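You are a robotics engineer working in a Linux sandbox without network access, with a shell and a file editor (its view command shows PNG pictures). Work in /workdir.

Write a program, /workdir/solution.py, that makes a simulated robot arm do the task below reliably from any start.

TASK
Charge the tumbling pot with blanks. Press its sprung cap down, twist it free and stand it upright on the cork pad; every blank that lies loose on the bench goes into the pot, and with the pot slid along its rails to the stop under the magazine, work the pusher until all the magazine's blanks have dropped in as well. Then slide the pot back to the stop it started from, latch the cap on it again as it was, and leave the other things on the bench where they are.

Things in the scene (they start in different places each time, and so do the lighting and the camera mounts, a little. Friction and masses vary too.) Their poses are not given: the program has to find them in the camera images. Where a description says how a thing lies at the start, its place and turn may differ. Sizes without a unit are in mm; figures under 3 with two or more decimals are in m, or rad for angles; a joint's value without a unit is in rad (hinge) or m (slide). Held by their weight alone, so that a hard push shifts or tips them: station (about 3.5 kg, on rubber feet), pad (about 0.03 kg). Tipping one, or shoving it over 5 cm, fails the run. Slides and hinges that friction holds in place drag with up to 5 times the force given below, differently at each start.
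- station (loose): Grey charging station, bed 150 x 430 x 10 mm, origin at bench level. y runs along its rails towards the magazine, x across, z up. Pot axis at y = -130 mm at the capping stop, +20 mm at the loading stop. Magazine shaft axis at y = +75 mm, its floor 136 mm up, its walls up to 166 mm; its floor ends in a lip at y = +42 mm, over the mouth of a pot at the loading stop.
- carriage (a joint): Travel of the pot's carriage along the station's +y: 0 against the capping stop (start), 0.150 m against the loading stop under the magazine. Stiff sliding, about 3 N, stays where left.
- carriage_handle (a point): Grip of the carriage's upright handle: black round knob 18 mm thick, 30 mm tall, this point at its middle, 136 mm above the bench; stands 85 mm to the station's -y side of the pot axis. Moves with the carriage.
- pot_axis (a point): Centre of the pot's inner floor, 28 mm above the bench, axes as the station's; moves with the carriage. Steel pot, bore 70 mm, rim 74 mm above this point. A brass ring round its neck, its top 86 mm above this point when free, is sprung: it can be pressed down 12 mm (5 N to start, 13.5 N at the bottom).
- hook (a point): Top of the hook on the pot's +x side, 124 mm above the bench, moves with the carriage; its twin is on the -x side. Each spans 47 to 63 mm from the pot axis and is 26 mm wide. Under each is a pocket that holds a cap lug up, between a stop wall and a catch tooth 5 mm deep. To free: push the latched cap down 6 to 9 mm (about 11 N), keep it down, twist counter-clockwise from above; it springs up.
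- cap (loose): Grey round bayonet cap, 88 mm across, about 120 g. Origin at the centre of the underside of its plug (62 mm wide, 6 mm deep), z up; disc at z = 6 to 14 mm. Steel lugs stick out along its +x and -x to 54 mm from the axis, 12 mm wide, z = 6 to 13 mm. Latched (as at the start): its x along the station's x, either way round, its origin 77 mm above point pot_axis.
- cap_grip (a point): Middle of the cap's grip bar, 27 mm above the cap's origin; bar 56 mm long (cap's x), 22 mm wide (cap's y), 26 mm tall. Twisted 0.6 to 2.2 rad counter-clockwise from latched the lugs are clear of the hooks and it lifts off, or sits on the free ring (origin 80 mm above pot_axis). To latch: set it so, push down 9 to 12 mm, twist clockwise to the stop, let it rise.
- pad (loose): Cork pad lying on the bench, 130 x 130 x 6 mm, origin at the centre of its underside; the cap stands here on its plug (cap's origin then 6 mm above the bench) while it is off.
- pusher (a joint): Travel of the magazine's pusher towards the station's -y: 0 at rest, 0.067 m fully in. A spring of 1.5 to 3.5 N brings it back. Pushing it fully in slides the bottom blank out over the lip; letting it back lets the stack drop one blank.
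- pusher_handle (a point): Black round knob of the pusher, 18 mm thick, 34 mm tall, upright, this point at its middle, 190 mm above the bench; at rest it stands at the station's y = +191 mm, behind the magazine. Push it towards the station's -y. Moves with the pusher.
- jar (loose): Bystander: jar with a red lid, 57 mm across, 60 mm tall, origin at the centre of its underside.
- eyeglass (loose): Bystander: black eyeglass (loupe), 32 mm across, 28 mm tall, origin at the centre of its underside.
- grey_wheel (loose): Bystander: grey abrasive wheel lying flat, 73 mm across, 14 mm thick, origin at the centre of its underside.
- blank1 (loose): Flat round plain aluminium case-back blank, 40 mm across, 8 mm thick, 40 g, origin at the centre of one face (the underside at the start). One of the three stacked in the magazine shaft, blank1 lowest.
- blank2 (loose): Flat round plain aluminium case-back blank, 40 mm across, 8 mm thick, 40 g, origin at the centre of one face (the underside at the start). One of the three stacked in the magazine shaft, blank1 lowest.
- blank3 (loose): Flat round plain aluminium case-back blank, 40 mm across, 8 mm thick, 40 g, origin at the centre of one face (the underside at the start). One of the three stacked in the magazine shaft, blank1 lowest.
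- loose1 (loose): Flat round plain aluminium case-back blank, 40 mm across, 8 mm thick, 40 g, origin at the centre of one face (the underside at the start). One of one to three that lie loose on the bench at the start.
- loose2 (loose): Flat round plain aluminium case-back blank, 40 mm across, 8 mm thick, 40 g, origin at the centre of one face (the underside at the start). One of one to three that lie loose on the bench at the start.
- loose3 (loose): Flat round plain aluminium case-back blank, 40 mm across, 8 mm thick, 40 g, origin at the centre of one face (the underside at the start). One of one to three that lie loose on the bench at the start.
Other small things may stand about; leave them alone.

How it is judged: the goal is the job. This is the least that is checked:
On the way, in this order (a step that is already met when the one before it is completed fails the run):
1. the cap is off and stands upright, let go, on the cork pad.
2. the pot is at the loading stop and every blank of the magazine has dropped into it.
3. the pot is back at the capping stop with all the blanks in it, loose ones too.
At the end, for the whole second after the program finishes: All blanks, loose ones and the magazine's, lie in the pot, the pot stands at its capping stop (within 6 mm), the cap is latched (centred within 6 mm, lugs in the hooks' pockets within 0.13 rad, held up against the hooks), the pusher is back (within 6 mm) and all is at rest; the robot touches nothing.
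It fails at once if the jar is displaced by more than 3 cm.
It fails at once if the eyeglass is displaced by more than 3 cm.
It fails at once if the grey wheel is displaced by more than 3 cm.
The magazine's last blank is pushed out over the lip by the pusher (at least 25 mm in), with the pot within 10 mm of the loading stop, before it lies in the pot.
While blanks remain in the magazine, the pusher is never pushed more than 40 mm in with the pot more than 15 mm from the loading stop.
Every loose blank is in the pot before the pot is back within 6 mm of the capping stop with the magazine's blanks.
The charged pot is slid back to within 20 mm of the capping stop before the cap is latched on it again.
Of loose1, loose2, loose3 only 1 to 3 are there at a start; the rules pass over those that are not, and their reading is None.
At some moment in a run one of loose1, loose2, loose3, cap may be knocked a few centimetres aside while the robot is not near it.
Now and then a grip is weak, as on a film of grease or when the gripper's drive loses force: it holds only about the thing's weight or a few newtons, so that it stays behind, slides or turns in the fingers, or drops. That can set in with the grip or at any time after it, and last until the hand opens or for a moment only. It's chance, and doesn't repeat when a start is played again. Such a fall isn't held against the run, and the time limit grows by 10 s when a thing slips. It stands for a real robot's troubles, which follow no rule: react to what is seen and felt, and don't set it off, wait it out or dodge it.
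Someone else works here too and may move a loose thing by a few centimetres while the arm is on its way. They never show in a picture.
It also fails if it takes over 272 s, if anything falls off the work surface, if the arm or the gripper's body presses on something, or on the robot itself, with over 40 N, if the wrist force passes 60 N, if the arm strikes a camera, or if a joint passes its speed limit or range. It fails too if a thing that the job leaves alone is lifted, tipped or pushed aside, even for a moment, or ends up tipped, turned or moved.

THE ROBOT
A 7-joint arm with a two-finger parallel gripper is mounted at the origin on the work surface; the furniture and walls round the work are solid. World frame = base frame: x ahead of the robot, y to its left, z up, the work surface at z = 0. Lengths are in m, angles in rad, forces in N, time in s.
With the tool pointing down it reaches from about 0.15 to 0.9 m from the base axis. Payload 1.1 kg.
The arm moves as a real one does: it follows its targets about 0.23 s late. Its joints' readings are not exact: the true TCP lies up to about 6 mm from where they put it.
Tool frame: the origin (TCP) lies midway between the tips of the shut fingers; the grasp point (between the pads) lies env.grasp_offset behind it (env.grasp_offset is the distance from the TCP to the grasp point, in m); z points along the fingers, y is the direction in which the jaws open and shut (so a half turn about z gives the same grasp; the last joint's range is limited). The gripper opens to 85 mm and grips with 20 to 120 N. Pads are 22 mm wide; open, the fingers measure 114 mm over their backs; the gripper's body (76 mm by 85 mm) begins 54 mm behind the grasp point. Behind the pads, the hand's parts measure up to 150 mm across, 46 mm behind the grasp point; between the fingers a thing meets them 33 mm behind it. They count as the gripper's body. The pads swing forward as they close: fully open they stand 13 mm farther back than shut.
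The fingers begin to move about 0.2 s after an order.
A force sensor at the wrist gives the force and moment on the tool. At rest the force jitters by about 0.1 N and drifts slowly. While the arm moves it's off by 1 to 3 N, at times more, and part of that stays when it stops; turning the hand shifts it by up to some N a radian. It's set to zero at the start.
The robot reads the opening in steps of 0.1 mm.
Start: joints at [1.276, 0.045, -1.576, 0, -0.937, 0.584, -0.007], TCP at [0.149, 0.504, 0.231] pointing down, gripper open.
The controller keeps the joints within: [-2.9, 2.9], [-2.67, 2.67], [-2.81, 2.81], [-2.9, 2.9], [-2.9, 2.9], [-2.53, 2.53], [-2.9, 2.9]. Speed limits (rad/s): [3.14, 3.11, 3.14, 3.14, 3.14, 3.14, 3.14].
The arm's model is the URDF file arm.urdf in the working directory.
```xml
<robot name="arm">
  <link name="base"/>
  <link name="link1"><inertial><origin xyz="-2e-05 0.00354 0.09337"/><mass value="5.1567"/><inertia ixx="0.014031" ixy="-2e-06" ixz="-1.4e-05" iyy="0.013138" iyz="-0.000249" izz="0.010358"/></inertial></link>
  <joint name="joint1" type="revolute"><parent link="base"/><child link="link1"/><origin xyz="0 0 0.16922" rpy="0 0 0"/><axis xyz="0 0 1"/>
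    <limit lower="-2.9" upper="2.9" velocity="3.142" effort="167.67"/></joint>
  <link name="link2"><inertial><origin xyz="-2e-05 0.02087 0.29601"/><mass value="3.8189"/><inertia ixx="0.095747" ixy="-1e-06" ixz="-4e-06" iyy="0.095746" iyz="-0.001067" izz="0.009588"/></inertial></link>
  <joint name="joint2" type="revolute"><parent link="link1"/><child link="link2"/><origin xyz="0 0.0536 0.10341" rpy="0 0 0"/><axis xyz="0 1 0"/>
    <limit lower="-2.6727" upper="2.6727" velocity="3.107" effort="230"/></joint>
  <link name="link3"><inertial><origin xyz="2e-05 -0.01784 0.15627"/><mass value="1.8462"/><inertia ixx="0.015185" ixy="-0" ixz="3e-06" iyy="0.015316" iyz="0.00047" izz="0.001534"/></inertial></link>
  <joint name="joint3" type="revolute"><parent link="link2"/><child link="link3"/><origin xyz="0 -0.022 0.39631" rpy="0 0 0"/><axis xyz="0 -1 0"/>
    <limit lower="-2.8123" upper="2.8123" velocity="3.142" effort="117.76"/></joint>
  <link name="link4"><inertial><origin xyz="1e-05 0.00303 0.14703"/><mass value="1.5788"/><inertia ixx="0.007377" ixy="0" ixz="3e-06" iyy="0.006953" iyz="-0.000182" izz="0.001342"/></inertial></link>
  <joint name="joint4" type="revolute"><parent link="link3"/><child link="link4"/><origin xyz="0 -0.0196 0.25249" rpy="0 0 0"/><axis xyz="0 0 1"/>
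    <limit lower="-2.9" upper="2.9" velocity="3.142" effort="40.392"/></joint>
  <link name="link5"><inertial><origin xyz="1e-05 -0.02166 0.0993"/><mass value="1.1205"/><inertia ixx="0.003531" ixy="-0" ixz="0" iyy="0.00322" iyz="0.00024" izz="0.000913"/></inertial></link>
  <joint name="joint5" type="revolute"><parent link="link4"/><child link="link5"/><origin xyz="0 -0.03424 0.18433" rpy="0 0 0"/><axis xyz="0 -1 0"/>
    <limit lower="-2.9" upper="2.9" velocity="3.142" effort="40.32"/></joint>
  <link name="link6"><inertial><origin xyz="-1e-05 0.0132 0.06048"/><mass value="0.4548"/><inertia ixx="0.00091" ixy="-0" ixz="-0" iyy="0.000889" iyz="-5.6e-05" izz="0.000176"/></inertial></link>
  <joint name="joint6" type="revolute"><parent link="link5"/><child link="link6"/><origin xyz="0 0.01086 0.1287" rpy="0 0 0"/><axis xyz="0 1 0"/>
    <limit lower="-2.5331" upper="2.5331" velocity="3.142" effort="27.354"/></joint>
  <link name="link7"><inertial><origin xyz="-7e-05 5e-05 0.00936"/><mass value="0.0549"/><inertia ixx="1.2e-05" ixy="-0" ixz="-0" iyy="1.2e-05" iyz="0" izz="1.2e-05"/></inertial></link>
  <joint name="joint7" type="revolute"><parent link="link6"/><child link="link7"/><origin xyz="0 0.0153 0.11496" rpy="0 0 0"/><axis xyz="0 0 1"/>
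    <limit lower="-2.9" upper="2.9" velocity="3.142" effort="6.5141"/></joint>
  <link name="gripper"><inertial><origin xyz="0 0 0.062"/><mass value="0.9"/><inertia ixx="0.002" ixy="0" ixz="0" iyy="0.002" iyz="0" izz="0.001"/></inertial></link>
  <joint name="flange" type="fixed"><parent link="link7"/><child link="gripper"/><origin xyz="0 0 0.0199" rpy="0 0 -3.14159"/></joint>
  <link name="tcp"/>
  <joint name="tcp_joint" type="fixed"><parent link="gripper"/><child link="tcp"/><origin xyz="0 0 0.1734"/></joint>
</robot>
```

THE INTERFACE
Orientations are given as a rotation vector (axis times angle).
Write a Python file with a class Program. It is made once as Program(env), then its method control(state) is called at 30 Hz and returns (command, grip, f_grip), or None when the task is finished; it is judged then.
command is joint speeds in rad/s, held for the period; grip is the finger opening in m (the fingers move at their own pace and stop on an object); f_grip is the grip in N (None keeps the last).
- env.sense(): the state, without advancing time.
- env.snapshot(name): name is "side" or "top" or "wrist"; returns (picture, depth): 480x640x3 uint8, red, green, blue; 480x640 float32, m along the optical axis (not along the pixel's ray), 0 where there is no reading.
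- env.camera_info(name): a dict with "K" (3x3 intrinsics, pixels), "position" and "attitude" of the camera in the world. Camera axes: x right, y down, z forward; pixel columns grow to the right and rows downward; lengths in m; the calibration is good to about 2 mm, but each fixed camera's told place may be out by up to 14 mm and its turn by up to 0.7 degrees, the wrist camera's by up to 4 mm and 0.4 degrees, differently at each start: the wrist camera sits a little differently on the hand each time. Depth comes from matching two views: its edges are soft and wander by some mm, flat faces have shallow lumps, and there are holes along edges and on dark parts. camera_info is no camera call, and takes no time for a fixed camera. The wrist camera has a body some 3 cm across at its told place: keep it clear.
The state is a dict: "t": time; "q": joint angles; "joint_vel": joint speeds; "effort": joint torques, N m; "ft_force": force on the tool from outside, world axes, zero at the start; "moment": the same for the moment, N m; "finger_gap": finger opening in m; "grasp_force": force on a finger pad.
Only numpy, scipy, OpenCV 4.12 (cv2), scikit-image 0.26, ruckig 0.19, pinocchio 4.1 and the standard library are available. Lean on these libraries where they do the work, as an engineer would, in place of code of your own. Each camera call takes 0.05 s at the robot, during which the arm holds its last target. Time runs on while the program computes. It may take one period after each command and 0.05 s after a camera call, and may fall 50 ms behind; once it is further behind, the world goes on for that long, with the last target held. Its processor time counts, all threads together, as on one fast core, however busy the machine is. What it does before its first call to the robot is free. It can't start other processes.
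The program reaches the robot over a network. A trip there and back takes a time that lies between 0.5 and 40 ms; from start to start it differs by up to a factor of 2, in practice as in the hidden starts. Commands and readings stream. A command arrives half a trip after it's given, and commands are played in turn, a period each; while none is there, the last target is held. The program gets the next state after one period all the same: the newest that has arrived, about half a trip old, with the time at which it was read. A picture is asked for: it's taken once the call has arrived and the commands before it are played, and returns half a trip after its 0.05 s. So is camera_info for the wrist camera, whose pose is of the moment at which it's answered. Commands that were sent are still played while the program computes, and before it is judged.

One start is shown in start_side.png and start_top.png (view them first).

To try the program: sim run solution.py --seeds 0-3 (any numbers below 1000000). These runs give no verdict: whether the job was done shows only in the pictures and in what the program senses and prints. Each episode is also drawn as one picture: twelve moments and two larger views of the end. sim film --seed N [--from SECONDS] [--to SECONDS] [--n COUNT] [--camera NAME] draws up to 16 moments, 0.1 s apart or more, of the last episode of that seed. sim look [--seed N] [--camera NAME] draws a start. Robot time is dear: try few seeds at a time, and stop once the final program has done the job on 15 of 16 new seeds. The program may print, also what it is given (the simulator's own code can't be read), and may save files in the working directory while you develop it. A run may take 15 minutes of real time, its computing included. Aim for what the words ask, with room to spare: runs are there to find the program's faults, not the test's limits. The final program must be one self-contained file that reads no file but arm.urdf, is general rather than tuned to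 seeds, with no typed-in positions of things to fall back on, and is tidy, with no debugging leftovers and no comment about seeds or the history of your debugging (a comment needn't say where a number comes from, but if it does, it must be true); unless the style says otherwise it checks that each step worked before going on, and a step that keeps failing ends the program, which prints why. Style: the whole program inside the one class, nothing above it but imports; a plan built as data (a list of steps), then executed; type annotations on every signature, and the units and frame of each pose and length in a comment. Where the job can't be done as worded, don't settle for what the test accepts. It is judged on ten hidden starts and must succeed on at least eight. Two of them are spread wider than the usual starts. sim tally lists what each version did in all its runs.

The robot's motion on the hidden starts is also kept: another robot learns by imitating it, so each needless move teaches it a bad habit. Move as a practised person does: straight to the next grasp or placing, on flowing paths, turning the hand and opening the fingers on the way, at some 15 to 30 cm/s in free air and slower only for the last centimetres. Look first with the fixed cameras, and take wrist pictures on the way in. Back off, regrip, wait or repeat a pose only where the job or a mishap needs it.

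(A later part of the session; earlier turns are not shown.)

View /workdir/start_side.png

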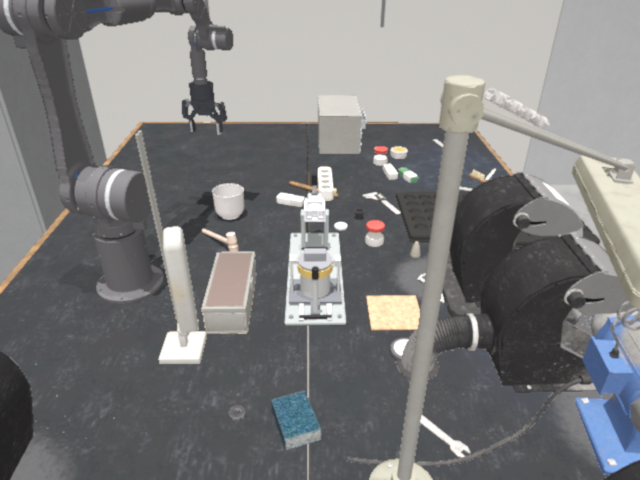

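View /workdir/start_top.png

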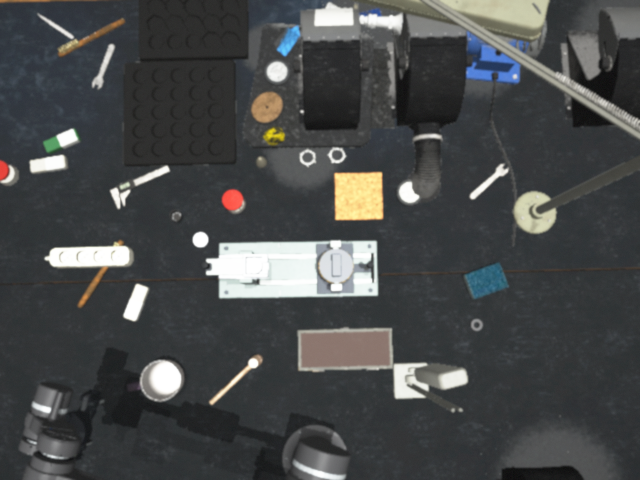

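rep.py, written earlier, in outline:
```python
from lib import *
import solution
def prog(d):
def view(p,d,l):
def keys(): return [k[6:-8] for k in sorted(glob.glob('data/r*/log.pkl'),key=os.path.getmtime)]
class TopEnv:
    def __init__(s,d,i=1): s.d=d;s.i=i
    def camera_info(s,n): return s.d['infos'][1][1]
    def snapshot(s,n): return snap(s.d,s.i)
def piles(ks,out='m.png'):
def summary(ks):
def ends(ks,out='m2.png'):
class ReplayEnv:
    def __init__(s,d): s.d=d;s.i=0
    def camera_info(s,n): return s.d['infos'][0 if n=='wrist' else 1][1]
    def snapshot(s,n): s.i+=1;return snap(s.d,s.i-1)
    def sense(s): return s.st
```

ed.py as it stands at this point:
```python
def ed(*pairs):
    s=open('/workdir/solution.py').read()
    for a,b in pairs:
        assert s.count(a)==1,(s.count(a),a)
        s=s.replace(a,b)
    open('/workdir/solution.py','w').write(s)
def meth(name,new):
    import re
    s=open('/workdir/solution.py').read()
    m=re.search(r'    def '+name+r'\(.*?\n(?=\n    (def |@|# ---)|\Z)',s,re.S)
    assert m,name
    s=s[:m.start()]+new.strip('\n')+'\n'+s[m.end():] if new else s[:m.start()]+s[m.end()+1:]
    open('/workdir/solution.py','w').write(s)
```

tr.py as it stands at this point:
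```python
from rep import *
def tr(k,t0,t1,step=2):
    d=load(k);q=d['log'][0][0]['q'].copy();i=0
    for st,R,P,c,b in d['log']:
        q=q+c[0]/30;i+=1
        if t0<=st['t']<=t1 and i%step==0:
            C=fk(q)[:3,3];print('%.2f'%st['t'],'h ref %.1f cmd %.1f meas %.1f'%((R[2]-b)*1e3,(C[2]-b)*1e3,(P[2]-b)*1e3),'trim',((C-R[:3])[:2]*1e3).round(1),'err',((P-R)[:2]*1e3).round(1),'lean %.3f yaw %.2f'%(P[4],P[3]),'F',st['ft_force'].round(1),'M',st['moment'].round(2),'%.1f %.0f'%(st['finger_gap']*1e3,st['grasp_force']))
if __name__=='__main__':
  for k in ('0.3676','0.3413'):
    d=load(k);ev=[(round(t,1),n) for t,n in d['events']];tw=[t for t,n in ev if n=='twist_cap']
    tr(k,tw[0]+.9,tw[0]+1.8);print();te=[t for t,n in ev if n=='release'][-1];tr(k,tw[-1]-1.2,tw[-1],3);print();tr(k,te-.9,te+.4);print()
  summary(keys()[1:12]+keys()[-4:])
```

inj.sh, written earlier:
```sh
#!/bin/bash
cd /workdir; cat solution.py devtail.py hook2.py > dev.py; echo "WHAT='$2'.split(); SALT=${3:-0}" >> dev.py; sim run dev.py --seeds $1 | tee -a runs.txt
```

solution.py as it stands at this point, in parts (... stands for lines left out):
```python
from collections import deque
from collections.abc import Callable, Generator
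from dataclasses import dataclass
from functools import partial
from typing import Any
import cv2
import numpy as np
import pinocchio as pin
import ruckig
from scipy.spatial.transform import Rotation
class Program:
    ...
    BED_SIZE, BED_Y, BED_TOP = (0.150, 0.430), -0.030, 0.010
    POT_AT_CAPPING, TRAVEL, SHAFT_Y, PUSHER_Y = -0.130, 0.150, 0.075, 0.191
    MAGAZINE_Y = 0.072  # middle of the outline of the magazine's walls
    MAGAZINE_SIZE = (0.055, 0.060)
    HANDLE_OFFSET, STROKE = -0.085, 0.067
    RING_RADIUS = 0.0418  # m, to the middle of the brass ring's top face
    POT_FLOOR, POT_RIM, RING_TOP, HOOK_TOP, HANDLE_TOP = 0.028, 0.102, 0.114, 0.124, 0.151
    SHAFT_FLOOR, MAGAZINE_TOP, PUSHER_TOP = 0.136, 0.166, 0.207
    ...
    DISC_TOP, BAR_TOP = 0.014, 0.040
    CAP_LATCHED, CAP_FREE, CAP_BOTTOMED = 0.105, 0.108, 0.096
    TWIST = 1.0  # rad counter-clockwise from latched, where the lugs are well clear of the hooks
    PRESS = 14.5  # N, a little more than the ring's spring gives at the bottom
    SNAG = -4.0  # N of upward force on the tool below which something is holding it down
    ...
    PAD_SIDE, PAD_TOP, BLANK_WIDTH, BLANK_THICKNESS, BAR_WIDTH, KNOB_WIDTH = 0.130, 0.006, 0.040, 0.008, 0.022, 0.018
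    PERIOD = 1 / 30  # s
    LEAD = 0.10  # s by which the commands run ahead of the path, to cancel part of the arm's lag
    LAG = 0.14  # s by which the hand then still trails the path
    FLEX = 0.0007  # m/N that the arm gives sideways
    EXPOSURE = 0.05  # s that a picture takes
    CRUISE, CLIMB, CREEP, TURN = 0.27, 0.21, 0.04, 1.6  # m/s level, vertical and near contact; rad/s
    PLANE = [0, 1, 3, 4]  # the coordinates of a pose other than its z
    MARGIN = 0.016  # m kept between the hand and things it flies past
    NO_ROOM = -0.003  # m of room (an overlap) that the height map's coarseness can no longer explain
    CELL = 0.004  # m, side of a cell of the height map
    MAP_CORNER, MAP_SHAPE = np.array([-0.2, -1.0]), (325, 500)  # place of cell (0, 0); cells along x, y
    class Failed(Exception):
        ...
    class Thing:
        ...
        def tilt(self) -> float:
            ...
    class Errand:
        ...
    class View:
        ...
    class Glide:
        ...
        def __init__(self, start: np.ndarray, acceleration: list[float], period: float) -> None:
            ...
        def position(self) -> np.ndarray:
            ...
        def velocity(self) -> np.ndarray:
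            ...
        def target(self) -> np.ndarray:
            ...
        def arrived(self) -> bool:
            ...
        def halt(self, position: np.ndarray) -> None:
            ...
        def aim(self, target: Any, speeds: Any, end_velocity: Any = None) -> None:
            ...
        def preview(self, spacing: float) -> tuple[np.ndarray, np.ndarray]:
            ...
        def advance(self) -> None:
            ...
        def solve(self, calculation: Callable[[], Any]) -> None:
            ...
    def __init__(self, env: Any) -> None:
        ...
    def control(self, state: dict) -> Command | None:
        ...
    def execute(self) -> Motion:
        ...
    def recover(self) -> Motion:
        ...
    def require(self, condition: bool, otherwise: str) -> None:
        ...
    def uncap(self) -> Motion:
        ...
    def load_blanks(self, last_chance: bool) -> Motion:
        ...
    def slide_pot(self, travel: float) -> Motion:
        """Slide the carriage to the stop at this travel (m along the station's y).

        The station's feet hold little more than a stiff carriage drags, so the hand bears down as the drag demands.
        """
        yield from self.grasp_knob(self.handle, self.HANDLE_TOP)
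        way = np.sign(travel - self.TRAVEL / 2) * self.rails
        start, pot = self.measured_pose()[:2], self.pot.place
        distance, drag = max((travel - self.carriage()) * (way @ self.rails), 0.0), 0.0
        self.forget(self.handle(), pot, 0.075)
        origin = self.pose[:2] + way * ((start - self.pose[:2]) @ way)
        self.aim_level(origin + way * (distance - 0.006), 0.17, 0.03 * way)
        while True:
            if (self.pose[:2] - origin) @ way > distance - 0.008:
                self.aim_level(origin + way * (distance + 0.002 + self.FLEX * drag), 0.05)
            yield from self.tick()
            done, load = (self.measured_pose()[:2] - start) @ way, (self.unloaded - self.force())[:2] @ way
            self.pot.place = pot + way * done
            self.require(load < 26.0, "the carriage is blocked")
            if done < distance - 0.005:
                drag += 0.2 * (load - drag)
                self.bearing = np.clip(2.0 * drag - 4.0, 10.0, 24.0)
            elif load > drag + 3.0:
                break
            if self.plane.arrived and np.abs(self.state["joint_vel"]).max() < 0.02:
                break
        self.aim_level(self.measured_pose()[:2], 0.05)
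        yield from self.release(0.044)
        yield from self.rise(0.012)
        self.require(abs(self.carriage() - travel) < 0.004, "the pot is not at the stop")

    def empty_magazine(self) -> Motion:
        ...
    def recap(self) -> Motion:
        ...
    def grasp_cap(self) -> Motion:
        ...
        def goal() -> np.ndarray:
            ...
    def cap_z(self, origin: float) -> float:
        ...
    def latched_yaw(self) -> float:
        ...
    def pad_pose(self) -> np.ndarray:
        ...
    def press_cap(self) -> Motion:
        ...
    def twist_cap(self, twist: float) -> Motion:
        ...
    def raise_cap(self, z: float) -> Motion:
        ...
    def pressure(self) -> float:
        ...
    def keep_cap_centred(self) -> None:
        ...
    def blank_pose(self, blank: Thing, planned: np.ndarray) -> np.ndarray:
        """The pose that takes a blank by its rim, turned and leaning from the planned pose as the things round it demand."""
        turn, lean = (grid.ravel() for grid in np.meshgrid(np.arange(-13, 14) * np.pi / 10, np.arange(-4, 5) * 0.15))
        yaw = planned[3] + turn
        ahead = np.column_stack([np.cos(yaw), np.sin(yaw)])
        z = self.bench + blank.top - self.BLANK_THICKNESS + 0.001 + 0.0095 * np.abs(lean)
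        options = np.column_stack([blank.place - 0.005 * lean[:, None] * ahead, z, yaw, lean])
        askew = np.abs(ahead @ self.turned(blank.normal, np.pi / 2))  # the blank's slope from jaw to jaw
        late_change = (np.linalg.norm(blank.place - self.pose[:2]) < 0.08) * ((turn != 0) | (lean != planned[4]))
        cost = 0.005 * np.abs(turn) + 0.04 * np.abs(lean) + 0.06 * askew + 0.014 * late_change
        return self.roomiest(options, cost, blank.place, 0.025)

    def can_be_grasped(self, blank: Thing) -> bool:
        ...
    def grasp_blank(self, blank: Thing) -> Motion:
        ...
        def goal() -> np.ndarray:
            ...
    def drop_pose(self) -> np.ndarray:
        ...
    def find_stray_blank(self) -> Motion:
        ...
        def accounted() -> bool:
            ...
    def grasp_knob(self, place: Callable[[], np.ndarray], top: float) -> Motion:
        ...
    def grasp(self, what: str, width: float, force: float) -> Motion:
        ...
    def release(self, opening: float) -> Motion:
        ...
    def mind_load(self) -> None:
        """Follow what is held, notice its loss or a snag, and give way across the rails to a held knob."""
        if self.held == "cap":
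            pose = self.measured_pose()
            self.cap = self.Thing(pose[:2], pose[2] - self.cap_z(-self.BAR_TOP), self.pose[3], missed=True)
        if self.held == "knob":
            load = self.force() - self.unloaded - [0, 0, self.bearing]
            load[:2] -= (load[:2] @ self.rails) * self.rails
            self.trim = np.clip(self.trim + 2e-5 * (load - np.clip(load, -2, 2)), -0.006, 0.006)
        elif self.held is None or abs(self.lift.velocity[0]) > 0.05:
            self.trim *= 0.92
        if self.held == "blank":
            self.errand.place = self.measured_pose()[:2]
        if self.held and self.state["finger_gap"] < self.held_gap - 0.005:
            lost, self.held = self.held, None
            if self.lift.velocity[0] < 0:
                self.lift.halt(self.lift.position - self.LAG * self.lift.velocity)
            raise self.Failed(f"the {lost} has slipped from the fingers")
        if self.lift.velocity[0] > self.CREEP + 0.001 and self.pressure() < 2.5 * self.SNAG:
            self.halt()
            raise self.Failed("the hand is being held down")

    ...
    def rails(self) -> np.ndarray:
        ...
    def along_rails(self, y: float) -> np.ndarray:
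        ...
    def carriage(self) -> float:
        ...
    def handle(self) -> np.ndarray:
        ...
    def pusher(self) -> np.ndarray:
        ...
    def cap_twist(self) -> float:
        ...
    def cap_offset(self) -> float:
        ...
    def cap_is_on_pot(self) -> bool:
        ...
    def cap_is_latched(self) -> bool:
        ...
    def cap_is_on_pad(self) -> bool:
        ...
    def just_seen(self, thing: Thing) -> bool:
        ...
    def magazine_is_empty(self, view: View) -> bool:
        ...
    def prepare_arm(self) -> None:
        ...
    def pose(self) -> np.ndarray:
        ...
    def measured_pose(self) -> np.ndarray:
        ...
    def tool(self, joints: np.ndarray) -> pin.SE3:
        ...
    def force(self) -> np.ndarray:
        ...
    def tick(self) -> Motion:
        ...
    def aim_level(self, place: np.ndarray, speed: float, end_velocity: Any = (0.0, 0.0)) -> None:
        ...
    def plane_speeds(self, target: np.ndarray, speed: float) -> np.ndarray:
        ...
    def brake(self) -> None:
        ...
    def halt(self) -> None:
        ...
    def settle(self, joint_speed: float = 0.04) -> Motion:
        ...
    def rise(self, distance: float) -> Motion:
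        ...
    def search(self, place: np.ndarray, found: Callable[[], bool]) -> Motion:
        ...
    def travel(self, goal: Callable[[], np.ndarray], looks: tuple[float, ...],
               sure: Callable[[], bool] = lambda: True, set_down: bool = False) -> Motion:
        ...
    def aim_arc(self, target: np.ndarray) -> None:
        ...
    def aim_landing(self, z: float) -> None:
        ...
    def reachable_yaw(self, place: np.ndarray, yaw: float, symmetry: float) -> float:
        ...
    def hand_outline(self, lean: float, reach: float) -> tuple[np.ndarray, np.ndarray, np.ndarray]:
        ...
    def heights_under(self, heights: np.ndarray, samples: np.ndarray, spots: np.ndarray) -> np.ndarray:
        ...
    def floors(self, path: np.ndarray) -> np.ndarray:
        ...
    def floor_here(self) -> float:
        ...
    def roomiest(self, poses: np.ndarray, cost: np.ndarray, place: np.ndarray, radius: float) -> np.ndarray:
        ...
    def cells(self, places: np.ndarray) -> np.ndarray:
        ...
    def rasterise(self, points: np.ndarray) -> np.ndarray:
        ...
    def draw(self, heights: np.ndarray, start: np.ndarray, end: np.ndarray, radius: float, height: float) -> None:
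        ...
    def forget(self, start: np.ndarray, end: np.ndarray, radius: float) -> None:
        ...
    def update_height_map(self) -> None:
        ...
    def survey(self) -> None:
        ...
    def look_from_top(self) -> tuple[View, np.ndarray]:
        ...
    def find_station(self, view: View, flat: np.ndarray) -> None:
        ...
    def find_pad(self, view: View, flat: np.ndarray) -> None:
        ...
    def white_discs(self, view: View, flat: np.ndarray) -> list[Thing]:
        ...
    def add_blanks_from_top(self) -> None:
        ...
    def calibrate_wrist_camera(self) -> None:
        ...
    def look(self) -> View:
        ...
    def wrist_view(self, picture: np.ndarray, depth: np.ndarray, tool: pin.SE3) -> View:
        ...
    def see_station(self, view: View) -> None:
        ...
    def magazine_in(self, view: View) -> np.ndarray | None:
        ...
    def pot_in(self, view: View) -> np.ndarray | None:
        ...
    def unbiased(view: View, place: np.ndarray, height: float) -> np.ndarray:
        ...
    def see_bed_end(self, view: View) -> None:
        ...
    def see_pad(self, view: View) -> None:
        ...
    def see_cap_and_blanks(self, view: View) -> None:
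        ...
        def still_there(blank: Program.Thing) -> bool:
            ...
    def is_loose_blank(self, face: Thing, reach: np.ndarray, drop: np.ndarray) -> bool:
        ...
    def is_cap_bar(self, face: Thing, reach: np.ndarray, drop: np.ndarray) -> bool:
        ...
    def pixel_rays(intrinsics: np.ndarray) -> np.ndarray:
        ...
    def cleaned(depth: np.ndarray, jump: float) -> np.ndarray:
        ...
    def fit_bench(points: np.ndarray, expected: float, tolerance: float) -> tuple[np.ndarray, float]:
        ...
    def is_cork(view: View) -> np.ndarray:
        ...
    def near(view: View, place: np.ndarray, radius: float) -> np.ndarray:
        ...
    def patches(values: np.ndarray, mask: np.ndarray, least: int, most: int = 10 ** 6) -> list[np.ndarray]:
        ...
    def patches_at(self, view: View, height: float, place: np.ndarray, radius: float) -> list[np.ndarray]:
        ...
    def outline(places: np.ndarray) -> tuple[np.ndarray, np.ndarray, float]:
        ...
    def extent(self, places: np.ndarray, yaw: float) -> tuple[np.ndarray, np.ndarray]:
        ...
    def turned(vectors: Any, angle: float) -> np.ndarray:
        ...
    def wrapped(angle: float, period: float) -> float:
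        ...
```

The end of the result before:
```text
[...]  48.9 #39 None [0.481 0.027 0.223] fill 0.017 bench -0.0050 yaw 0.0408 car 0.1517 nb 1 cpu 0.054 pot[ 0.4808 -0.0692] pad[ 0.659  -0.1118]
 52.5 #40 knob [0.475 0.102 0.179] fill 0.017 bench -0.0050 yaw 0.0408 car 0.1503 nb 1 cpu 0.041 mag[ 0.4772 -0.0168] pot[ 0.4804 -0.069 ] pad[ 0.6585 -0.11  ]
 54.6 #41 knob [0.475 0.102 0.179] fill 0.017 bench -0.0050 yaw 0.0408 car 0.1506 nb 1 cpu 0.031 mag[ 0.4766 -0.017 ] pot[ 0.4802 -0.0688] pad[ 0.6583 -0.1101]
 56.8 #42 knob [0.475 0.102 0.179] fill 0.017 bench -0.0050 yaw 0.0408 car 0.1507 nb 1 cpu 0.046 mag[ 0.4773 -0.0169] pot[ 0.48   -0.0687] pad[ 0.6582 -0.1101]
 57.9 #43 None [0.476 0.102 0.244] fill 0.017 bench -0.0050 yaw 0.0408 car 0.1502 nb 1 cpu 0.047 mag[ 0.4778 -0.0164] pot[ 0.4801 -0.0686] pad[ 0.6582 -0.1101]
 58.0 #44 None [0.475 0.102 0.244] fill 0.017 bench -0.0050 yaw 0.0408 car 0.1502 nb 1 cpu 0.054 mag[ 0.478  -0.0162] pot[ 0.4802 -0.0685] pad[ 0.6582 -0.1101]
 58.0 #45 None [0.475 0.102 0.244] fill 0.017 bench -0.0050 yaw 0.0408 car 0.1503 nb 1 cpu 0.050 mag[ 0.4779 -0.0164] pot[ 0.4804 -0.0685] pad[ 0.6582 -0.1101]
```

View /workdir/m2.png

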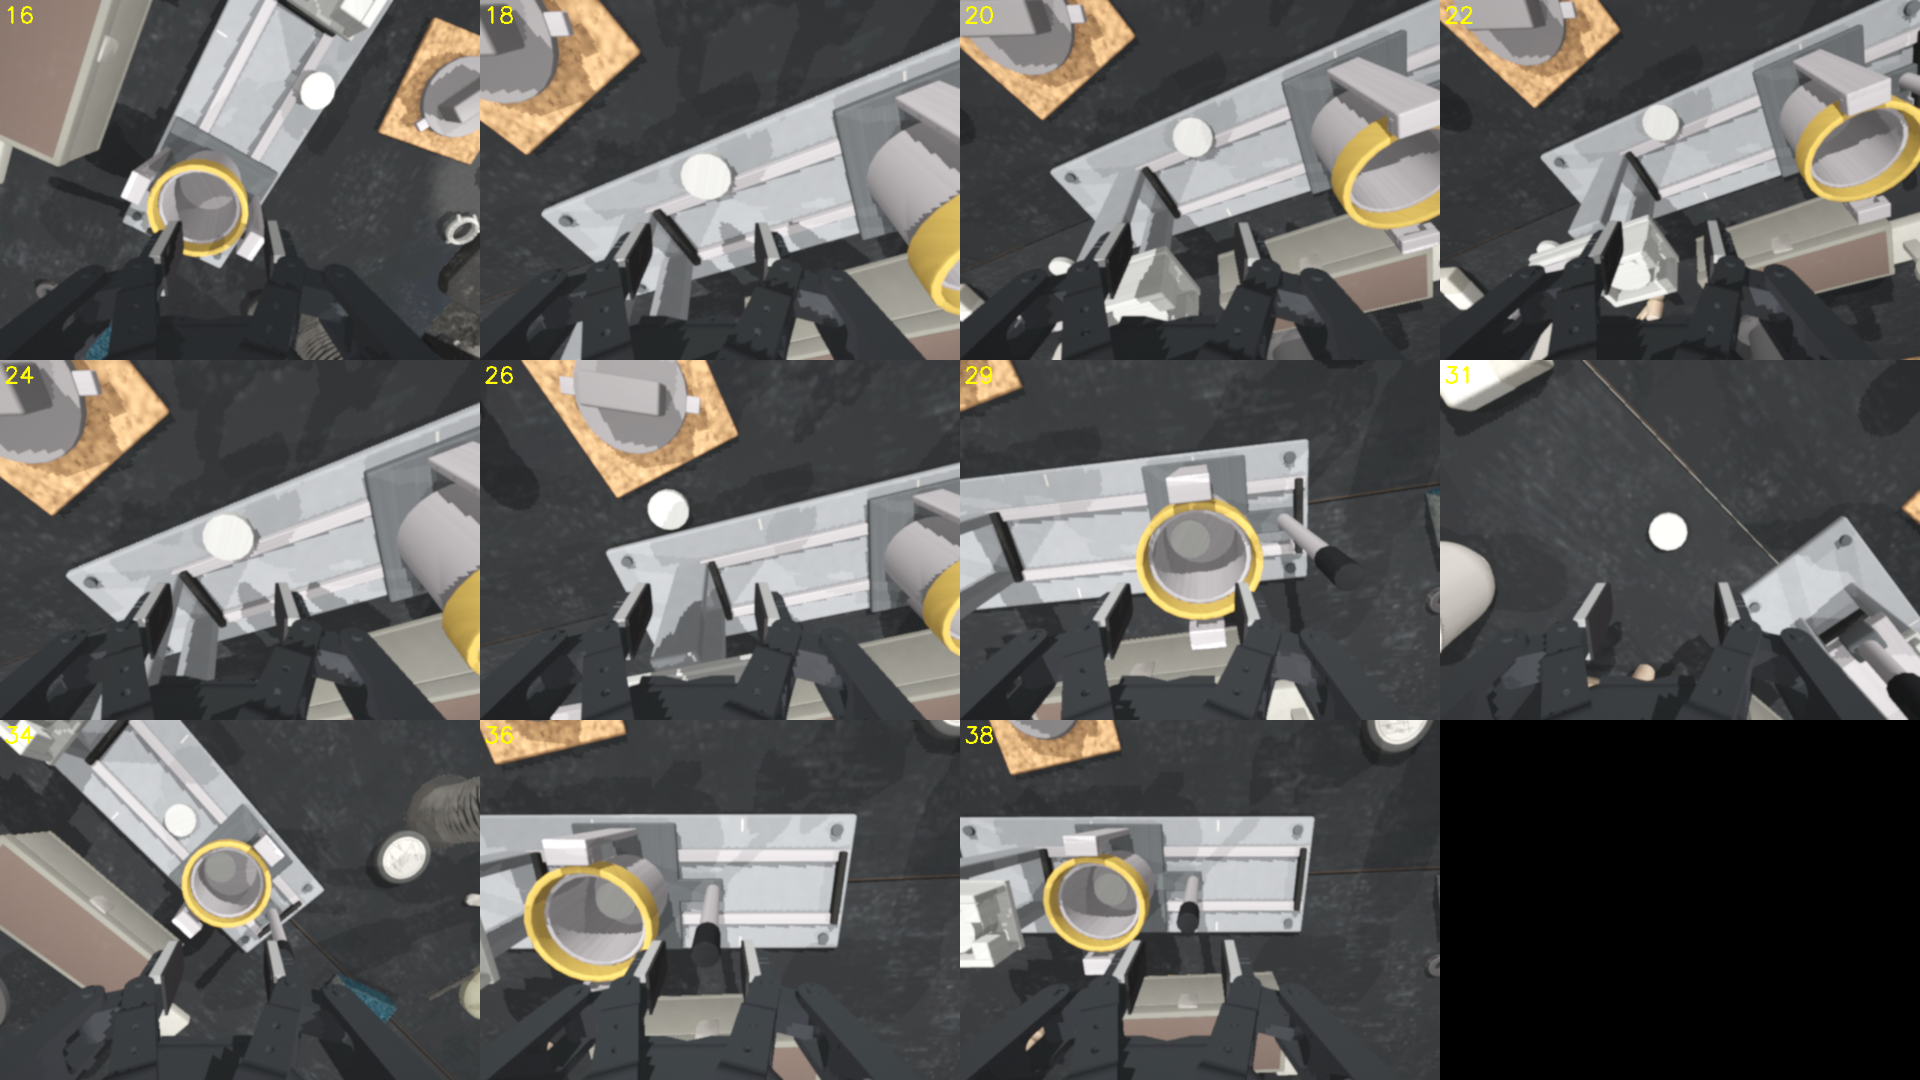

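```bash
cd /workdir && python3 -c "
from rep import *
n={}
for k in keys():
    d=load(k);L=d['log'];t=np.array([l[0]['t'] for l in L]);g=np.array([l[0]['grasp_force'] for l in L]);gap=np.array([l[0]['finger_gap'] for l in L]);cmd=np.array([l[3][1] for l in L]);sq=np.array([l[3][2] for l in L])
    shut=np.r_[0,cmd==0,0].astype(int);a=np.where(np.diff(shut)==1)[0];b=np.where(np.diff(shut)==-1)[0]
    for i,j in zip(a,b):
        if j-i<16 or (i>8 and g[i-6]>10): continue
        w=gap[i+14];kind='blank' if w>.03 else 'cap' if sq[i]>50 else 'knob';n[kind]=n.get(kind,0)+1
        weak=g[i+15:j]<.75*sq[i]
        if weak.any(): print(k[:6],kind,'t %.1f dur %.1f onset %.1f len %.1f min %.0f maxgap %.0f mingap %.0f'%(t[i],t[j-1]-t[i],(weak.argmax()+3)/30,weak.sum()/30,g[i+15:j].min(),gap[i+15:j].max()*1e3,gap[i+15:j].min()*1e3))
print(n)
"
```

```text
0.3631 cap t 3.6 dur 4.9 onset 1.3 len 0.1 min 14 maxgap 23 mingap 21
0.3631 cap t 44.3 dur 0.9 onset 0.2 len 0.3 min 0 maxgap 22 mingap 15
0.3503 cap t 3.8 dur 4.8 onset 1.7 len 2.6 min 13 maxgap 22 mingap 21
0.3443 cap t 38.8 dur 0.9 onset 0.3 len 0.3 min 0 maxgap 22 mingap 20
0.3443 cap t 41.4 dur 5.2 onset 0.3 len 4.5 min 13 maxgap 22 mingap 21
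0.3472 cap t 4.1 dur 2.9 onset 0.3 len 2.3 min 0 maxgap 22 mingap 19
0.3472 cap t 40.8 dur 0.9 onset 0.2 len 0.3 min 0 maxgap 22 mingap 20
0.3714 cap t 4.1 dur 4.9 onset 0.2 len 0.9 min 8 maxgap 25 mingap 21
0.3714 blank t 18.3 dur 2.5 onset 1.8 len 0.3 min 11 maxgap 39 mingap 38
0.3769 cap t 3.9 dur 5.0 onset 0.9 len 0.2 min 12 maxgap 23 mingap 21
0.3769 blank t 11.4 dur 0.8 onset 0.2 len 0.2 min 0 maxgap 40 mingap 33
0.3476 cap t 10.3 dur 2.0 onset 0.3 len 1.2 min 35 maxgap 21 mingap 21
0.3476 blank t 21.1 dur 0.7 onset 0.3 len 0.0 min 2 maxgap 36 mingap 35
0.3476 blank t 27.8 dur 0.8 onset 0.4 len 0.0 min 0 maxgap 36 mingap 34
{'cap': 51, 'blank': 58, 'knob': 62}
```

```bash
cd /workdir && cat > rm.py <<'E'
from rep import *
import sys
ims=[]
for k,tt in (('0.3476',41.7),('0.3652',58.1),('0.3629',57.0)):
    d=load(k);e=ReplayEnv(d)
    for p,l in replay(d):
        if l['t']>tt: break
        last=l
        if l['t']>tt-.4: break
    p.held=None
    for b in p.blanks:
        print(k,'station xy',p.turned(b.place-p.along_rails(0),-p.yaw).round(3),b.top,'car',p.carriage())
        for op in (.06,.05):
            for up in (0,.0025):
                p.opening=op;b2=p.Thing(b.place,b.top+up,normal=b.normal,seen=1);o=p.blank_pose(b2,p.pose);print('  ',op,up,'room %.4f'%p.room,'yaw %.2f lean %.2f'%(o[3]-p.yaw,o[4]))
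        r,c=p.cells(b.place);H=p.height_map[r-40:r+40,c-40:c+40];ims.append(cv2.resize(hm(H,0,.04),(480,480),interpolation=0));print((p.height_map[r-18:r+18,c]*1e3).round())
cv2.imwrite('m.png',np.hstack(ims))
E
python3 rm.py
```

View /workdir/m.png

```text
0.3476 station xy [-0.004 -0.043] 0.01812373921074122 car -0.0005104798548136223
   0.06 0 room -0.0092 yaw -1.05 lean 0.00
   0.06 0.0025 room -0.0077 yaw -1.05 lean 0.00
   0.05 0 room -0.0087 yaw -1.05 lean 0.00
   0.05 0.0025 room -0.0077 yaw -1.05 lean 0.00
[ 2.  7. 10. 10. 11. 10. 10. 10. 11. 15. 17. 17. 16. 18. 18. 19. 19. 19. 18. 18. 18. 18. 18. 18. 10. 10. 10. 16. 17. 17. 14. 10. 10. 11. 10. 10.]
0.3476 station xy [-0.077  0.298] 0.007787901216870137 car -0.0005104798548136223
   0.06 0 room 0.0200 yaw 0.83 lean 0.00
   0.06 0.0025 room 0.0200 yaw 0.83 lean 0.00
   0.05 0 room 0.0200 yaw 0.83 lean 0.00
   0.05 0.0025 room 0.0200 yaw 0.83 lean 0.00
[0. 1. 2. 0. 0. 1. 0. 0. 0. 0. 0. 0. 0. 1. 0. 8. 8. 8. 8. 8. 9. 8. 8. 8. 0. 0. 0. 0. 0. 0. 1. 1. 0. 0. 0. 1.]
0.3652 station xy [0.019 0.142] 0.018245317852317575 car 0.14973933185384153
   0.06 0 room -0.0154 yaw 0.31 lean 0.60
   0.06 0.0025 room -0.0154 yaw 0.31 lean 0.60
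   0.05 0 room -0.0142 yaw 0.31 lean 0.60
   0.05 0.0025 room -0.0142 yaw 0.31 lean 0.60
[ 11.  10.  11.  11.  11.  12. 166. 166. 166. 166. 166. 166. 166. 166. 166. 166. 166. 166. 166. 166. 166. 166. 166.  17.  11.  11.  11.  11.  10.  11.  11.  10.   9.   1.   0.   0.]
0.3629 station xy [ 0.036 -0.059] 0.024384154658665145 car 0.14721645016514504
   0.06 0 room -0.0101 yaw -1.88 lean 0.00
   0.06 0.0025 room -0.0101 yaw -1.88 lean 0.00
   0.05 0 room -0.0096 yaw -1.88 lean 0.00
   0.05 0.0025 room -0.0095 yaw -1.88 lean 0.00
[ 17.  16.  11.  10.  11.  12.  24. 152. 152. 152. 149.  24.  13.  25.  25.  25.  25.  25.  25.  25.  25.  25.  25.  16.  11.  11.  11.  10.   2.   1.   1.   0.   0.   0.   0.   1.]
```

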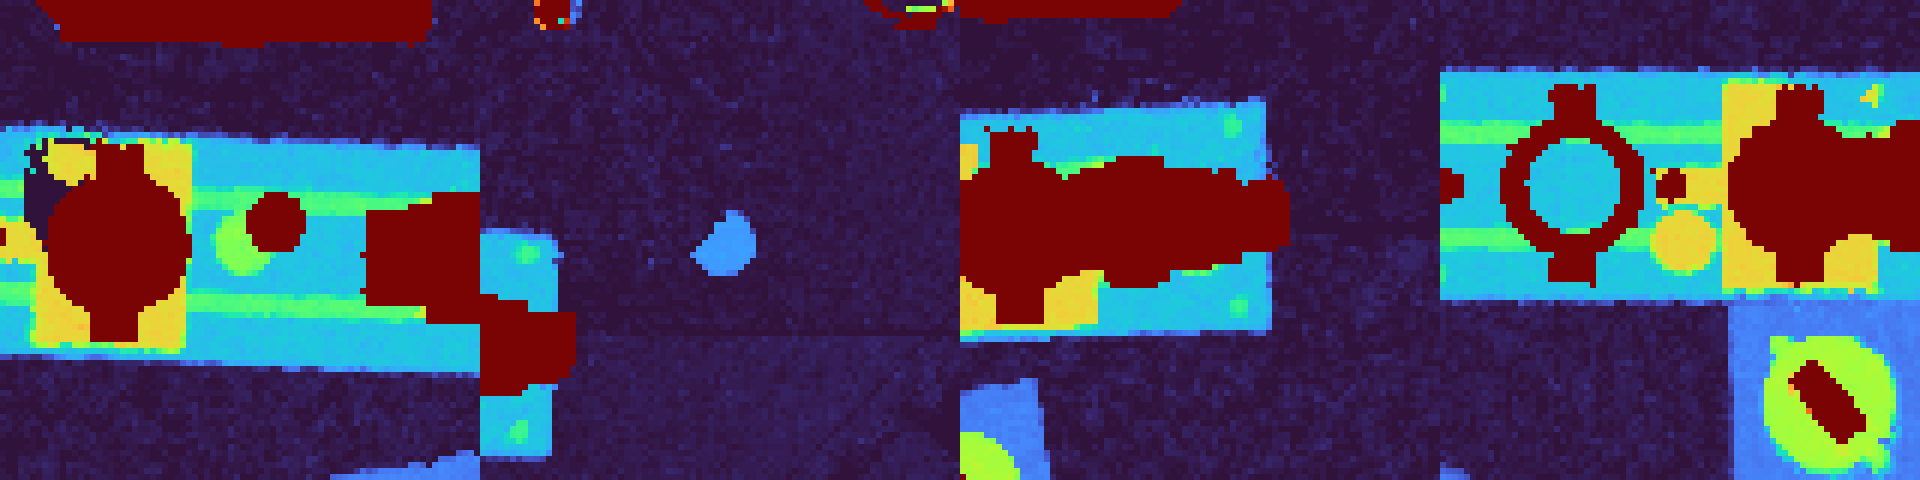

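```bash
cd /workdir && cat > e13.py <<'E'
from ed import *
ed(('''            lost, self.held = self.held, None
''','''            lost, self.held = self.held, None
            self.forget(self.pose[:2], self.measured_pose()[:2], 0.10)  # the last picture may show it in mid-fall
'''),
('''            self.require(load < 26.0, "the carriage is blocked")
            if done < distance - 0.005:
''','''            if load > 26.0:
                break
            if done < distance - 0.005:
'''))
E
python3 e13.py; cat > rm.py <<'E'
from rep import *
d=load('0.3476')
for p,l in replay(d):
    if 40.8<l['t']<41: p.forget(l['tool'][:2,3],l['tool'][:2,3],.1)
    if l['t']>41.3: break
p.held=None;b=p.blanks[0]
for op in (.06,.05):
    p.opening=op;o=p.blank_pose(b,p.pose);print('  ',op,'room %.4f'%p.room,'yaw %.2f lean %.2f'%(o[3]-p.yaw,o[4]))
E
python3 rm.py
```

```text
   0.06 room -0.0054 yaw -0.74 lean 0.00
   0.05 room -0.0040 yaw 0.83 lean 0.15
```

```bash
cd /workdir && cat > e14.py <<'E'
from ed import *
ed(('''        z = self.bench + blank.top - self.BLANK_THICKNESS + 0.001 + 0.0095 * np.abs(lean)
''','''        rim_left = 0.0035 if blank.top > 0.016 else 0.001  # m below the tips; on the station they must clear the rails
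        z = self.bench + blank.top - self.BLANK_THICKNESS + rim_left + 0.0095 * np.abs(lean)
'''))
E
python3 e14.py; python3 rm.py; ./inj.sh 25,26,27 "blank" 1 2>&1 | grep -v picture
```

```text
   0.06 room 0.0062 yaw -1.68 lean -0.15
   0.05 room 0.0062 yaw -1.68 lean -0.15
seed 25: ran (60.7 s)
  peaks (forces smoothed over 0.04 s; joint_speed as a share of its limit): {'wrist_N': 42.74, 'joint_speed': 0.53}
  printed:
    key 0.3476_0.0049
    mount [ 0.0784  0.0121 -0.1395] blanks 2
    inject blank 13.6 [ 0.549  0.078  0.18   0.324 -0.   ]
    At 14.1 s, trying to put the loose blanks into the pot: the blank has slipped from the fingers.
    inject blank 24.7 [ 0.456 -0.006  0.216  1.581 -0.   ]
    At 25.2 s, trying to put the loose blanks into the pot: the blank has slipped from the fingers.
    Done: the pot is charged and capped.
seed 26: ran (53.28 s, 0.06 s of it while the program computed)
  peaks (forces smoothed over 0.04 s; joint_speed as a share of its limit): {'wrist_N': 33.77, 'joint_speed': 0.47}
  printed:
    key 0.3397_-0.0294
    mount [ 0.0801  0.0104 -0.1395] blanks 1
    inject blank 15.7 [ 0.542 -0.298  0.165  0.737 -0.   ]
    At 16.2 s, trying to put the loose blanks into the pot: the blank has slipped from the fingers.
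    Done: the pot is charged and capped.
seed 27: ran (69.28 s, 0.05 s of it while the program computed)
  peaks (forces smoothed over 0.04 s; joint_speed as a share of its limit): {'wrist_N': 22.61, 'joint_speed': 0.45}; upsets: ['pad was moved 32 mm at 3.6 s']
  printed:
    key 0.3598_-0.0061
    mount [ 0.0772  0.0077 -0.1433] blanks 3
    inject blank 13.8 [ 0.523  0.058  0.181 -0.002 -0.   ]
    At 14.4 s, trying to put the loose blanks into the pot: the blank has slipped from the fingers.
    inject blank 22.8 [ 0.516 -0.325  0.131 -1.258 -0.   ]
    At 23.3 s, trying to put the loose blanks into the pot: the blank has slipped from the fingers.
    inject blank 32.8 [ 0.616  0.244  0.109 -1.572 -0.   ]
    At 33.3 s, trying to put the loose blanks into the pot: the blank has slipped from the fingers.
    Done: the pot is charged and capped.
3 run
```

```bash
cd /workdir && python3 -c "
from tr import *
for k in ('0.3476','0.3397'):
    d=load(k);F=np.array([np.linalg.norm(l[0]['ft_force']) for l in d['log']]);t=d['log'][F.argmax()][0]['t'];print(k,t,[(round(a,1),n) for a,n in d['events'] if abs(a-t)<3]);tr(k,t-.7,t+.4);looks(d,t-3,t+1)
ends(keys()[-3:]);summary(keys()[-3:])
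"
```

View /workdir/m2.png

```text
0.3476 29.2417 [(28.8, 'grasp'), (30.8, 'release'), (31.1, 'rise'), (31.6, 'STEP slide the pot to the loading stop'), (31.6, 'grasp_knob')]
28.61 h ref 20.5 cmd 16.5 meas 28.7 trim [-0.  0.] err [ 0.7 -0.7] lean 0.000 yaw -1.56 F [-1.   0.1  0.5] M [ 0.01  0.01 -0.01] 60.0 0
28.68 h ref 17.8 cmd 13.8 meas 25.0 trim [-0.  0.] err [ 0.8 -0.5] lean -0.000 yaw -1.56 F [-0.2  0.9  0.5] M [-0.01  0.01 -0.01] 60.0 0
28.74 h ref 15.2 cmd 11.7 meas 22.3 trim [-0.  0.] err [ 1.1 -0.4] lean -0.000 yaw -1.56 F [0.  0.5 0.4] M [-0.    0.01 -0.01] 60.0 0
28.81 h ref 13.7 cmd 12.8 meas 19.8 trim [-0.  0.] err [ 1.3 -0.4] lean -0.000 yaw -1.56 F [-0.4  0.   0.3] M [-0.    0.01 -0.02] 60.0 0
28.88 h ref 13.6 cmd 13.6 meas 17.3 trim [-0.  0.] err [ 1.2 -0.3] lean -0.000 yaw -1.56 F [-0.8  0.7  0.5] M [0.   0.01 0.01] 60.0 0
28.94 h ref 13.6 cmd 13.6 meas 15.5 trim [-0. -0.] err [ 0.8 -0.2] lean -0.000 yaw -1.56 F [-0.6 -0.  -0.1] M [-0.02  0.01  0.01] 60.0 0
29.01 h ref 13.6 cmd 13.6 meas 14.8 trim [-0. -0.] err [ 0.7 -0.1] lean -0.000 yaw -1.56 F [-0.7  0.5  0.1] M [-0.01 -0.   -0.03] 56.5 0
29.07 h ref 13.6 cmd 13.6 meas 14.6 trim [-0.  0.] err [ 0.8 -0.1] lean -0.000 yaw -1.56 F [-0.5  0.5  0.1] M [-0.01 -0.02 -0.02] 46.9 0
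29.14 h ref 13.6 cmd 13.6 meas 14.9 trim [0. 0.] err [-2.1 -0.2] lean -0.000 yaw -1.56 F [-12.8   1.9  39.4] M [ 0.27  3.11 -0.05] 37.7 42
29.21 h ref 13.9 cmd 15.3 meas 14.8 trim [-0.  0.] err [-2.2 -0.2] lean -0.000 yaw -1.56 F [-9.5  2.5 42.1] M [ 0.47  2.62 -0.06] 37.7 41
29.27 h ref 16.1 cmd 21.7 meas 14.8 trim [-0.  0.] err [-2.2 -0.2] lean -0.000 yaw -1.56 F [-9.3  2.6 42.2] M [ 0.5   2.59 -0.05] 37.7 41
29.34 h ref 21.8 cmd 33.3 meas 14.9 trim [-0.  0.] err [-2.2 -0.2] lean -0.000 yaw -1.56 F [-10.    2.4  36.6] M [ 0.45  2.65 -0.06] 37.5 40
29.41 h ref 31.4 cmd 48.7 meas 15.5 trim [-0.  0.] err [-2.4 -0.2] lean -0.000 yaw -1.56 F [-5.3  0.7  3.6] M [ 0.06  1.03 -0.01] 37.1 34
29.48 h ref 44.1 cmd 64.6 meas 18.1 trim [-0.  0.] err [-1.3 -0.4] lean -0.001 yaw -1.56 F [ 1.   0.1 -1. ] M [-0.01 -0.04 -0.  ] 36.8 35
29.54 h ref 58.1 cmd 79.1 meas 25.6 trim [-0.  0.] err [-2.8 -0.1] lean -0.000 yaw -1.56 F [ 0.1 -0.7 -0.8] M [ 0.01  0.02 -0.  ] 36.8 35
29.61 h ref 72.1 cmd 93.1 meas 38.0 trim [-0.  0.] err [-2.6 -0.2] lean -0.000 yaw -1.56 F [ 0.9  0.7 -0.6] M [-0.02  0.02  0.  ] 36.8 35
 27.9 #25 None [ 0.477 -0.099  0.133] fill 0.009 bench -0.0038 yaw -0.0468 car 0.0009 nb 1 cpu 0.059 pot[ 0.4773 -0.1685] pad[0.6855 0.0467]
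 28.3 #26 None [ 0.478 -0.086  0.072] fill 0.008 bench -0.0041 yaw -0.0468 car 0.0014 nb 1 cpu 0.059 pot[ 0.4769 -0.1681] pad[0.6855 0.0465]
 30.1 #27 blank [ 0.477 -0.091  0.121] fill 0.008 bench -0.0039 yaw -0.0468 car 0.0012 nb 0 cpu 0.043 pot[ 0.4771 -0.1683] pad[0.6856 0.046 ]
0.3397 45.45 [(45.1, 'grasp'), (48.1, 'press_cap')]
44.78 h ref 31.9 cmd 26.0 meas 50.6 trim [ 0. -0.] err [3.4 2.6] lean -0.005 yaw 1.05 F [ 0.1  0.5 -0.3] M [ 0.03  0.   -0.  ] 48.0 0
44.85 h ref 28.7 cmd 24.7 meas 42.3 trim [ 0. -0.] err [2. 2.] lean -0.003 yaw 1.05 F [ 0.5  1.2 -1.3] M [-0.01  0.02  0.01] 48.0 0
44.92 h ref 26.1 cmd 22.1 meas 35.6 trim [ 0. -0.] err [0.9 1.3] lean -0.001 yaw 1.05 F [ 0.7  0.7 -0.7] M [0.03 0.01 0.02] 48.0 0
44.98 h ref 23.4 cmd 19.4 meas 31.2 trim [ 0. -0.] err [0.5 0.8] lean -0.000 yaw 1.05 F [-0.5  0.1 -0. ] M [-0.01  0.01 -0.01] 48.0 0
45.05 h ref 21.0 cmd 18.3 meas 28.1 trim [ 0. -0.] err [0.7 0.6] lean -0.001 yaw 1.05 F [-0.  -0.1 -0.5] M [0.01 0.   0.  ] 48.0 0
45.12 h ref 20.2 cmd 19.9 meas 25.5 trim [ 0. -0.] err [1.  0.4] lean -0.001 yaw 1.05 F [ 0.2  0.2 -0.7] M [ 0.02 -0.02  0.01] 48.0 0
45.18 h ref 20.1 cmd 20.1 meas 23.2 trim [0. 0.] err [0.9 0.3] lean -0.001 yaw 1.05 F [ 0.2  0.  -0.6] M [ 0.   -0.01  0.01] 48.0 0
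45.25 h ref 20.1 cmd 20.1 meas 21.9 trim [0. 0.] err [0.7 0.1] lean -0.001 yaw 1.05 F [ 0.   0.7 -0.5] M [0.01 0.01 0.02] 48.0 0
45.32 h ref 20.1 cmd 20.1 meas 21.4 trim [0. 0.] err [0.7 0.1] lean -0.001 yaw 1.05 F [ 0.2  0.6 -0.3] M [0.   0.   0.02] 44.4 0
45.38 h ref 20.1 cmd 20.1 meas 21.6 trim [0. 0.] err [1.  0.1] lean -0.001 yaw 1.05 F [-0.  -1.   7.1] M [-0.17  0.08  0.  ] 34.7 3
45.45 h ref 20.1 cmd 20.1 meas 22.2 trim [0. 0.] err [1.7 0.2] lean -0.002 yaw 1.05 F [ 1.1 -3.3 35.6] M [-0.53  0.57 -0.08] 25.0 19
45.52 h ref 20.2 cmd 20.5 meas 22.5 trim [ 0. -0.] err [1.8 0.3] lean -0.002 yaw 1.05 F [-5.   1.2 28.8] M [ 0.12  0.96 -0.  ] 21.0 69
45.58 h ref 21.2 cmd 24.3 meas 22.5 trim [ 0. -0.] err [1.8 0.3] lean -0.002 yaw 1.05 F [-5.1  2.3 29.2] M [ 0.37  0.99 -0.  ] 21.0 69
45.65 h ref 25.0 cmd 33.6 meas 22.5 trim [ 0. -0.] err [1.8 0.3] lean -0.002 yaw 1.05 F [-5.1  2.5 29.4] M [0.44 0.97 0.02] 21.0 69
45.72 h ref 32.7 cmd 47.3 meas 22.6 trim [-0.5 -1.2] err [1.9 0.6] lean -0.002 yaw 1.05 F [-2.2  3.4 13.3] M [ 0.57  0.39 -0.01] 21.0 66
45.78 h ref 44.1 cmd 63.3 meas 23.0 trim [-2. -5.] err [2.2 2.3] lean -0.002 yaw 1.05 F [-0.2  1.2 -3. ] M [ 0.06 -0.02 -0.  ] 21.0 65
45.85 h ref 57.6 cmd 78.6 meas 26.6 trim [ -4.1 -10.3] err [1.3 6.3] lean 0.003 yaw 1.05 F [ 0.5  2.2 -3.4] M [ 0.02 -0.    0.  ] 21.0 65
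 42.5 #29 None [ 0.516 -0.283  0.169] fill 0.036 bench -0.0068 yaw 0.0511 car 0.0011 nb 0 cpu 0.046 pot[ 0.5048 -0.2072]
 43.4 #30 None [ 0.586 -0.057  0.167] fill 0.036 bench -0.0067 yaw 0.0511 car 0.0011 nb 0 cpu 0.048 pad[0.6567 0.1691]
 44.1 #31 None [0.632 0.09  0.152] fill 0.036 bench -0.0071 yaw 0.0511 car 0.0011 nb 0 cpu 0.041 cap[0.6587 0.1733]h0.0462 y1.05 t0.01 pad[0.657  0.1724]
 44.5 #32 None [0.652 0.166 0.083] fill 0.036 bench -0.0071 yaw 0.0511 car 0.0011 nb 0 cpu 0.047 cap[0.6564 0.1706]h0.0461 y1.05 t0.00 pad[0.6556 0.1719]
0.3397_-0.0294 t 51.7 off [-0.1 -0.1] top 145.6 tilt 0.010 twist -0.052 car 1.7 fill 36 station moved [0.9 0.1] ['0.5s h112.9', '0.8s h113.0']
0.3476_0.0049 t 59.1 off [-0.7 -0.5] top 144.2 tilt 0.006 twist 0.006 car 0.7 fill 36 station moved [ 0.8 -0.5] ['0.7s h110.5', '0.9s h111.8']
0.3598_-0.0061 t 67.7 off [0.4 0.1] top 145.9 tilt 0.003 twist -0.019 car 1.3 fill 41 station moved [ 0.4 -1. ] ['0.6s h112.1', '0.6s h113.1']
```

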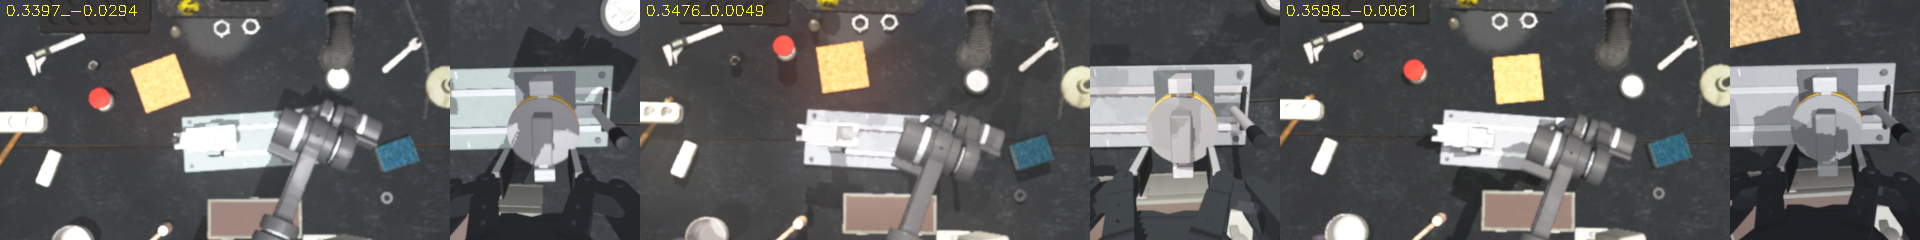

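```bash
cd /workdir && python3 -c "
from rep import *
R={'blank':[],'pad':[],'pot':[]}
for k in keys():
    d=load(k)
    for t,n in d['events']:
        if n!='grasp': continue
        L=[l for l in d['log'] if t+.2<=l[0]['t']<=t+.62]
        if len(L)<5: continue
        h=L[0][1][2]-L[0][4];f=max(l[0]['ft_force'][2] for l in L)
        if h<.005: R['blank'].append(f)
        elif .017<h<.024 and L[0][3][2]>50: R['pad'].append(f)
        elif .115<h<.124: R['pot'].append(f)
for n,v in R.items(): print(n,np.sort(v).round().astype(int))
print(sorted(round(l['hang']*1e3,1) for k in keys() for l in load(k)['looks'][-3:] if l['held']=='cap'))
"
```

```text
blank [12 12 13 13 13 13 13 13 13 13 13 13 13 13 14 14 14 14 14 14 14 14 14 14 14 14 14 14 14 14 14 14 14 14 15 15 15 15 15 15 15 15 15 15 15 15 15 15 15 15 15 16 16 16 16 17 17 17 18 19]
pad [ 9  9  9 11 11 12 13 14 15 15 15 15 17 17 19 20 20 20 20 21 24 26 28 29 36 37 46]
pot [4 4 5 5 5 5 5 6 6 6 6 6 6 6 6 6 6 6 6 6 6 6 6 7 7 7 8]
[1.5, 1.5, 1.6, 1.7, 1.7, 1.7, 1.7, 1.8, 1.9, 2.4, 2.4, 2.4, 2.4, 2.5, 2.5, 2.7, 2.7, 3.8, 5.1]
```

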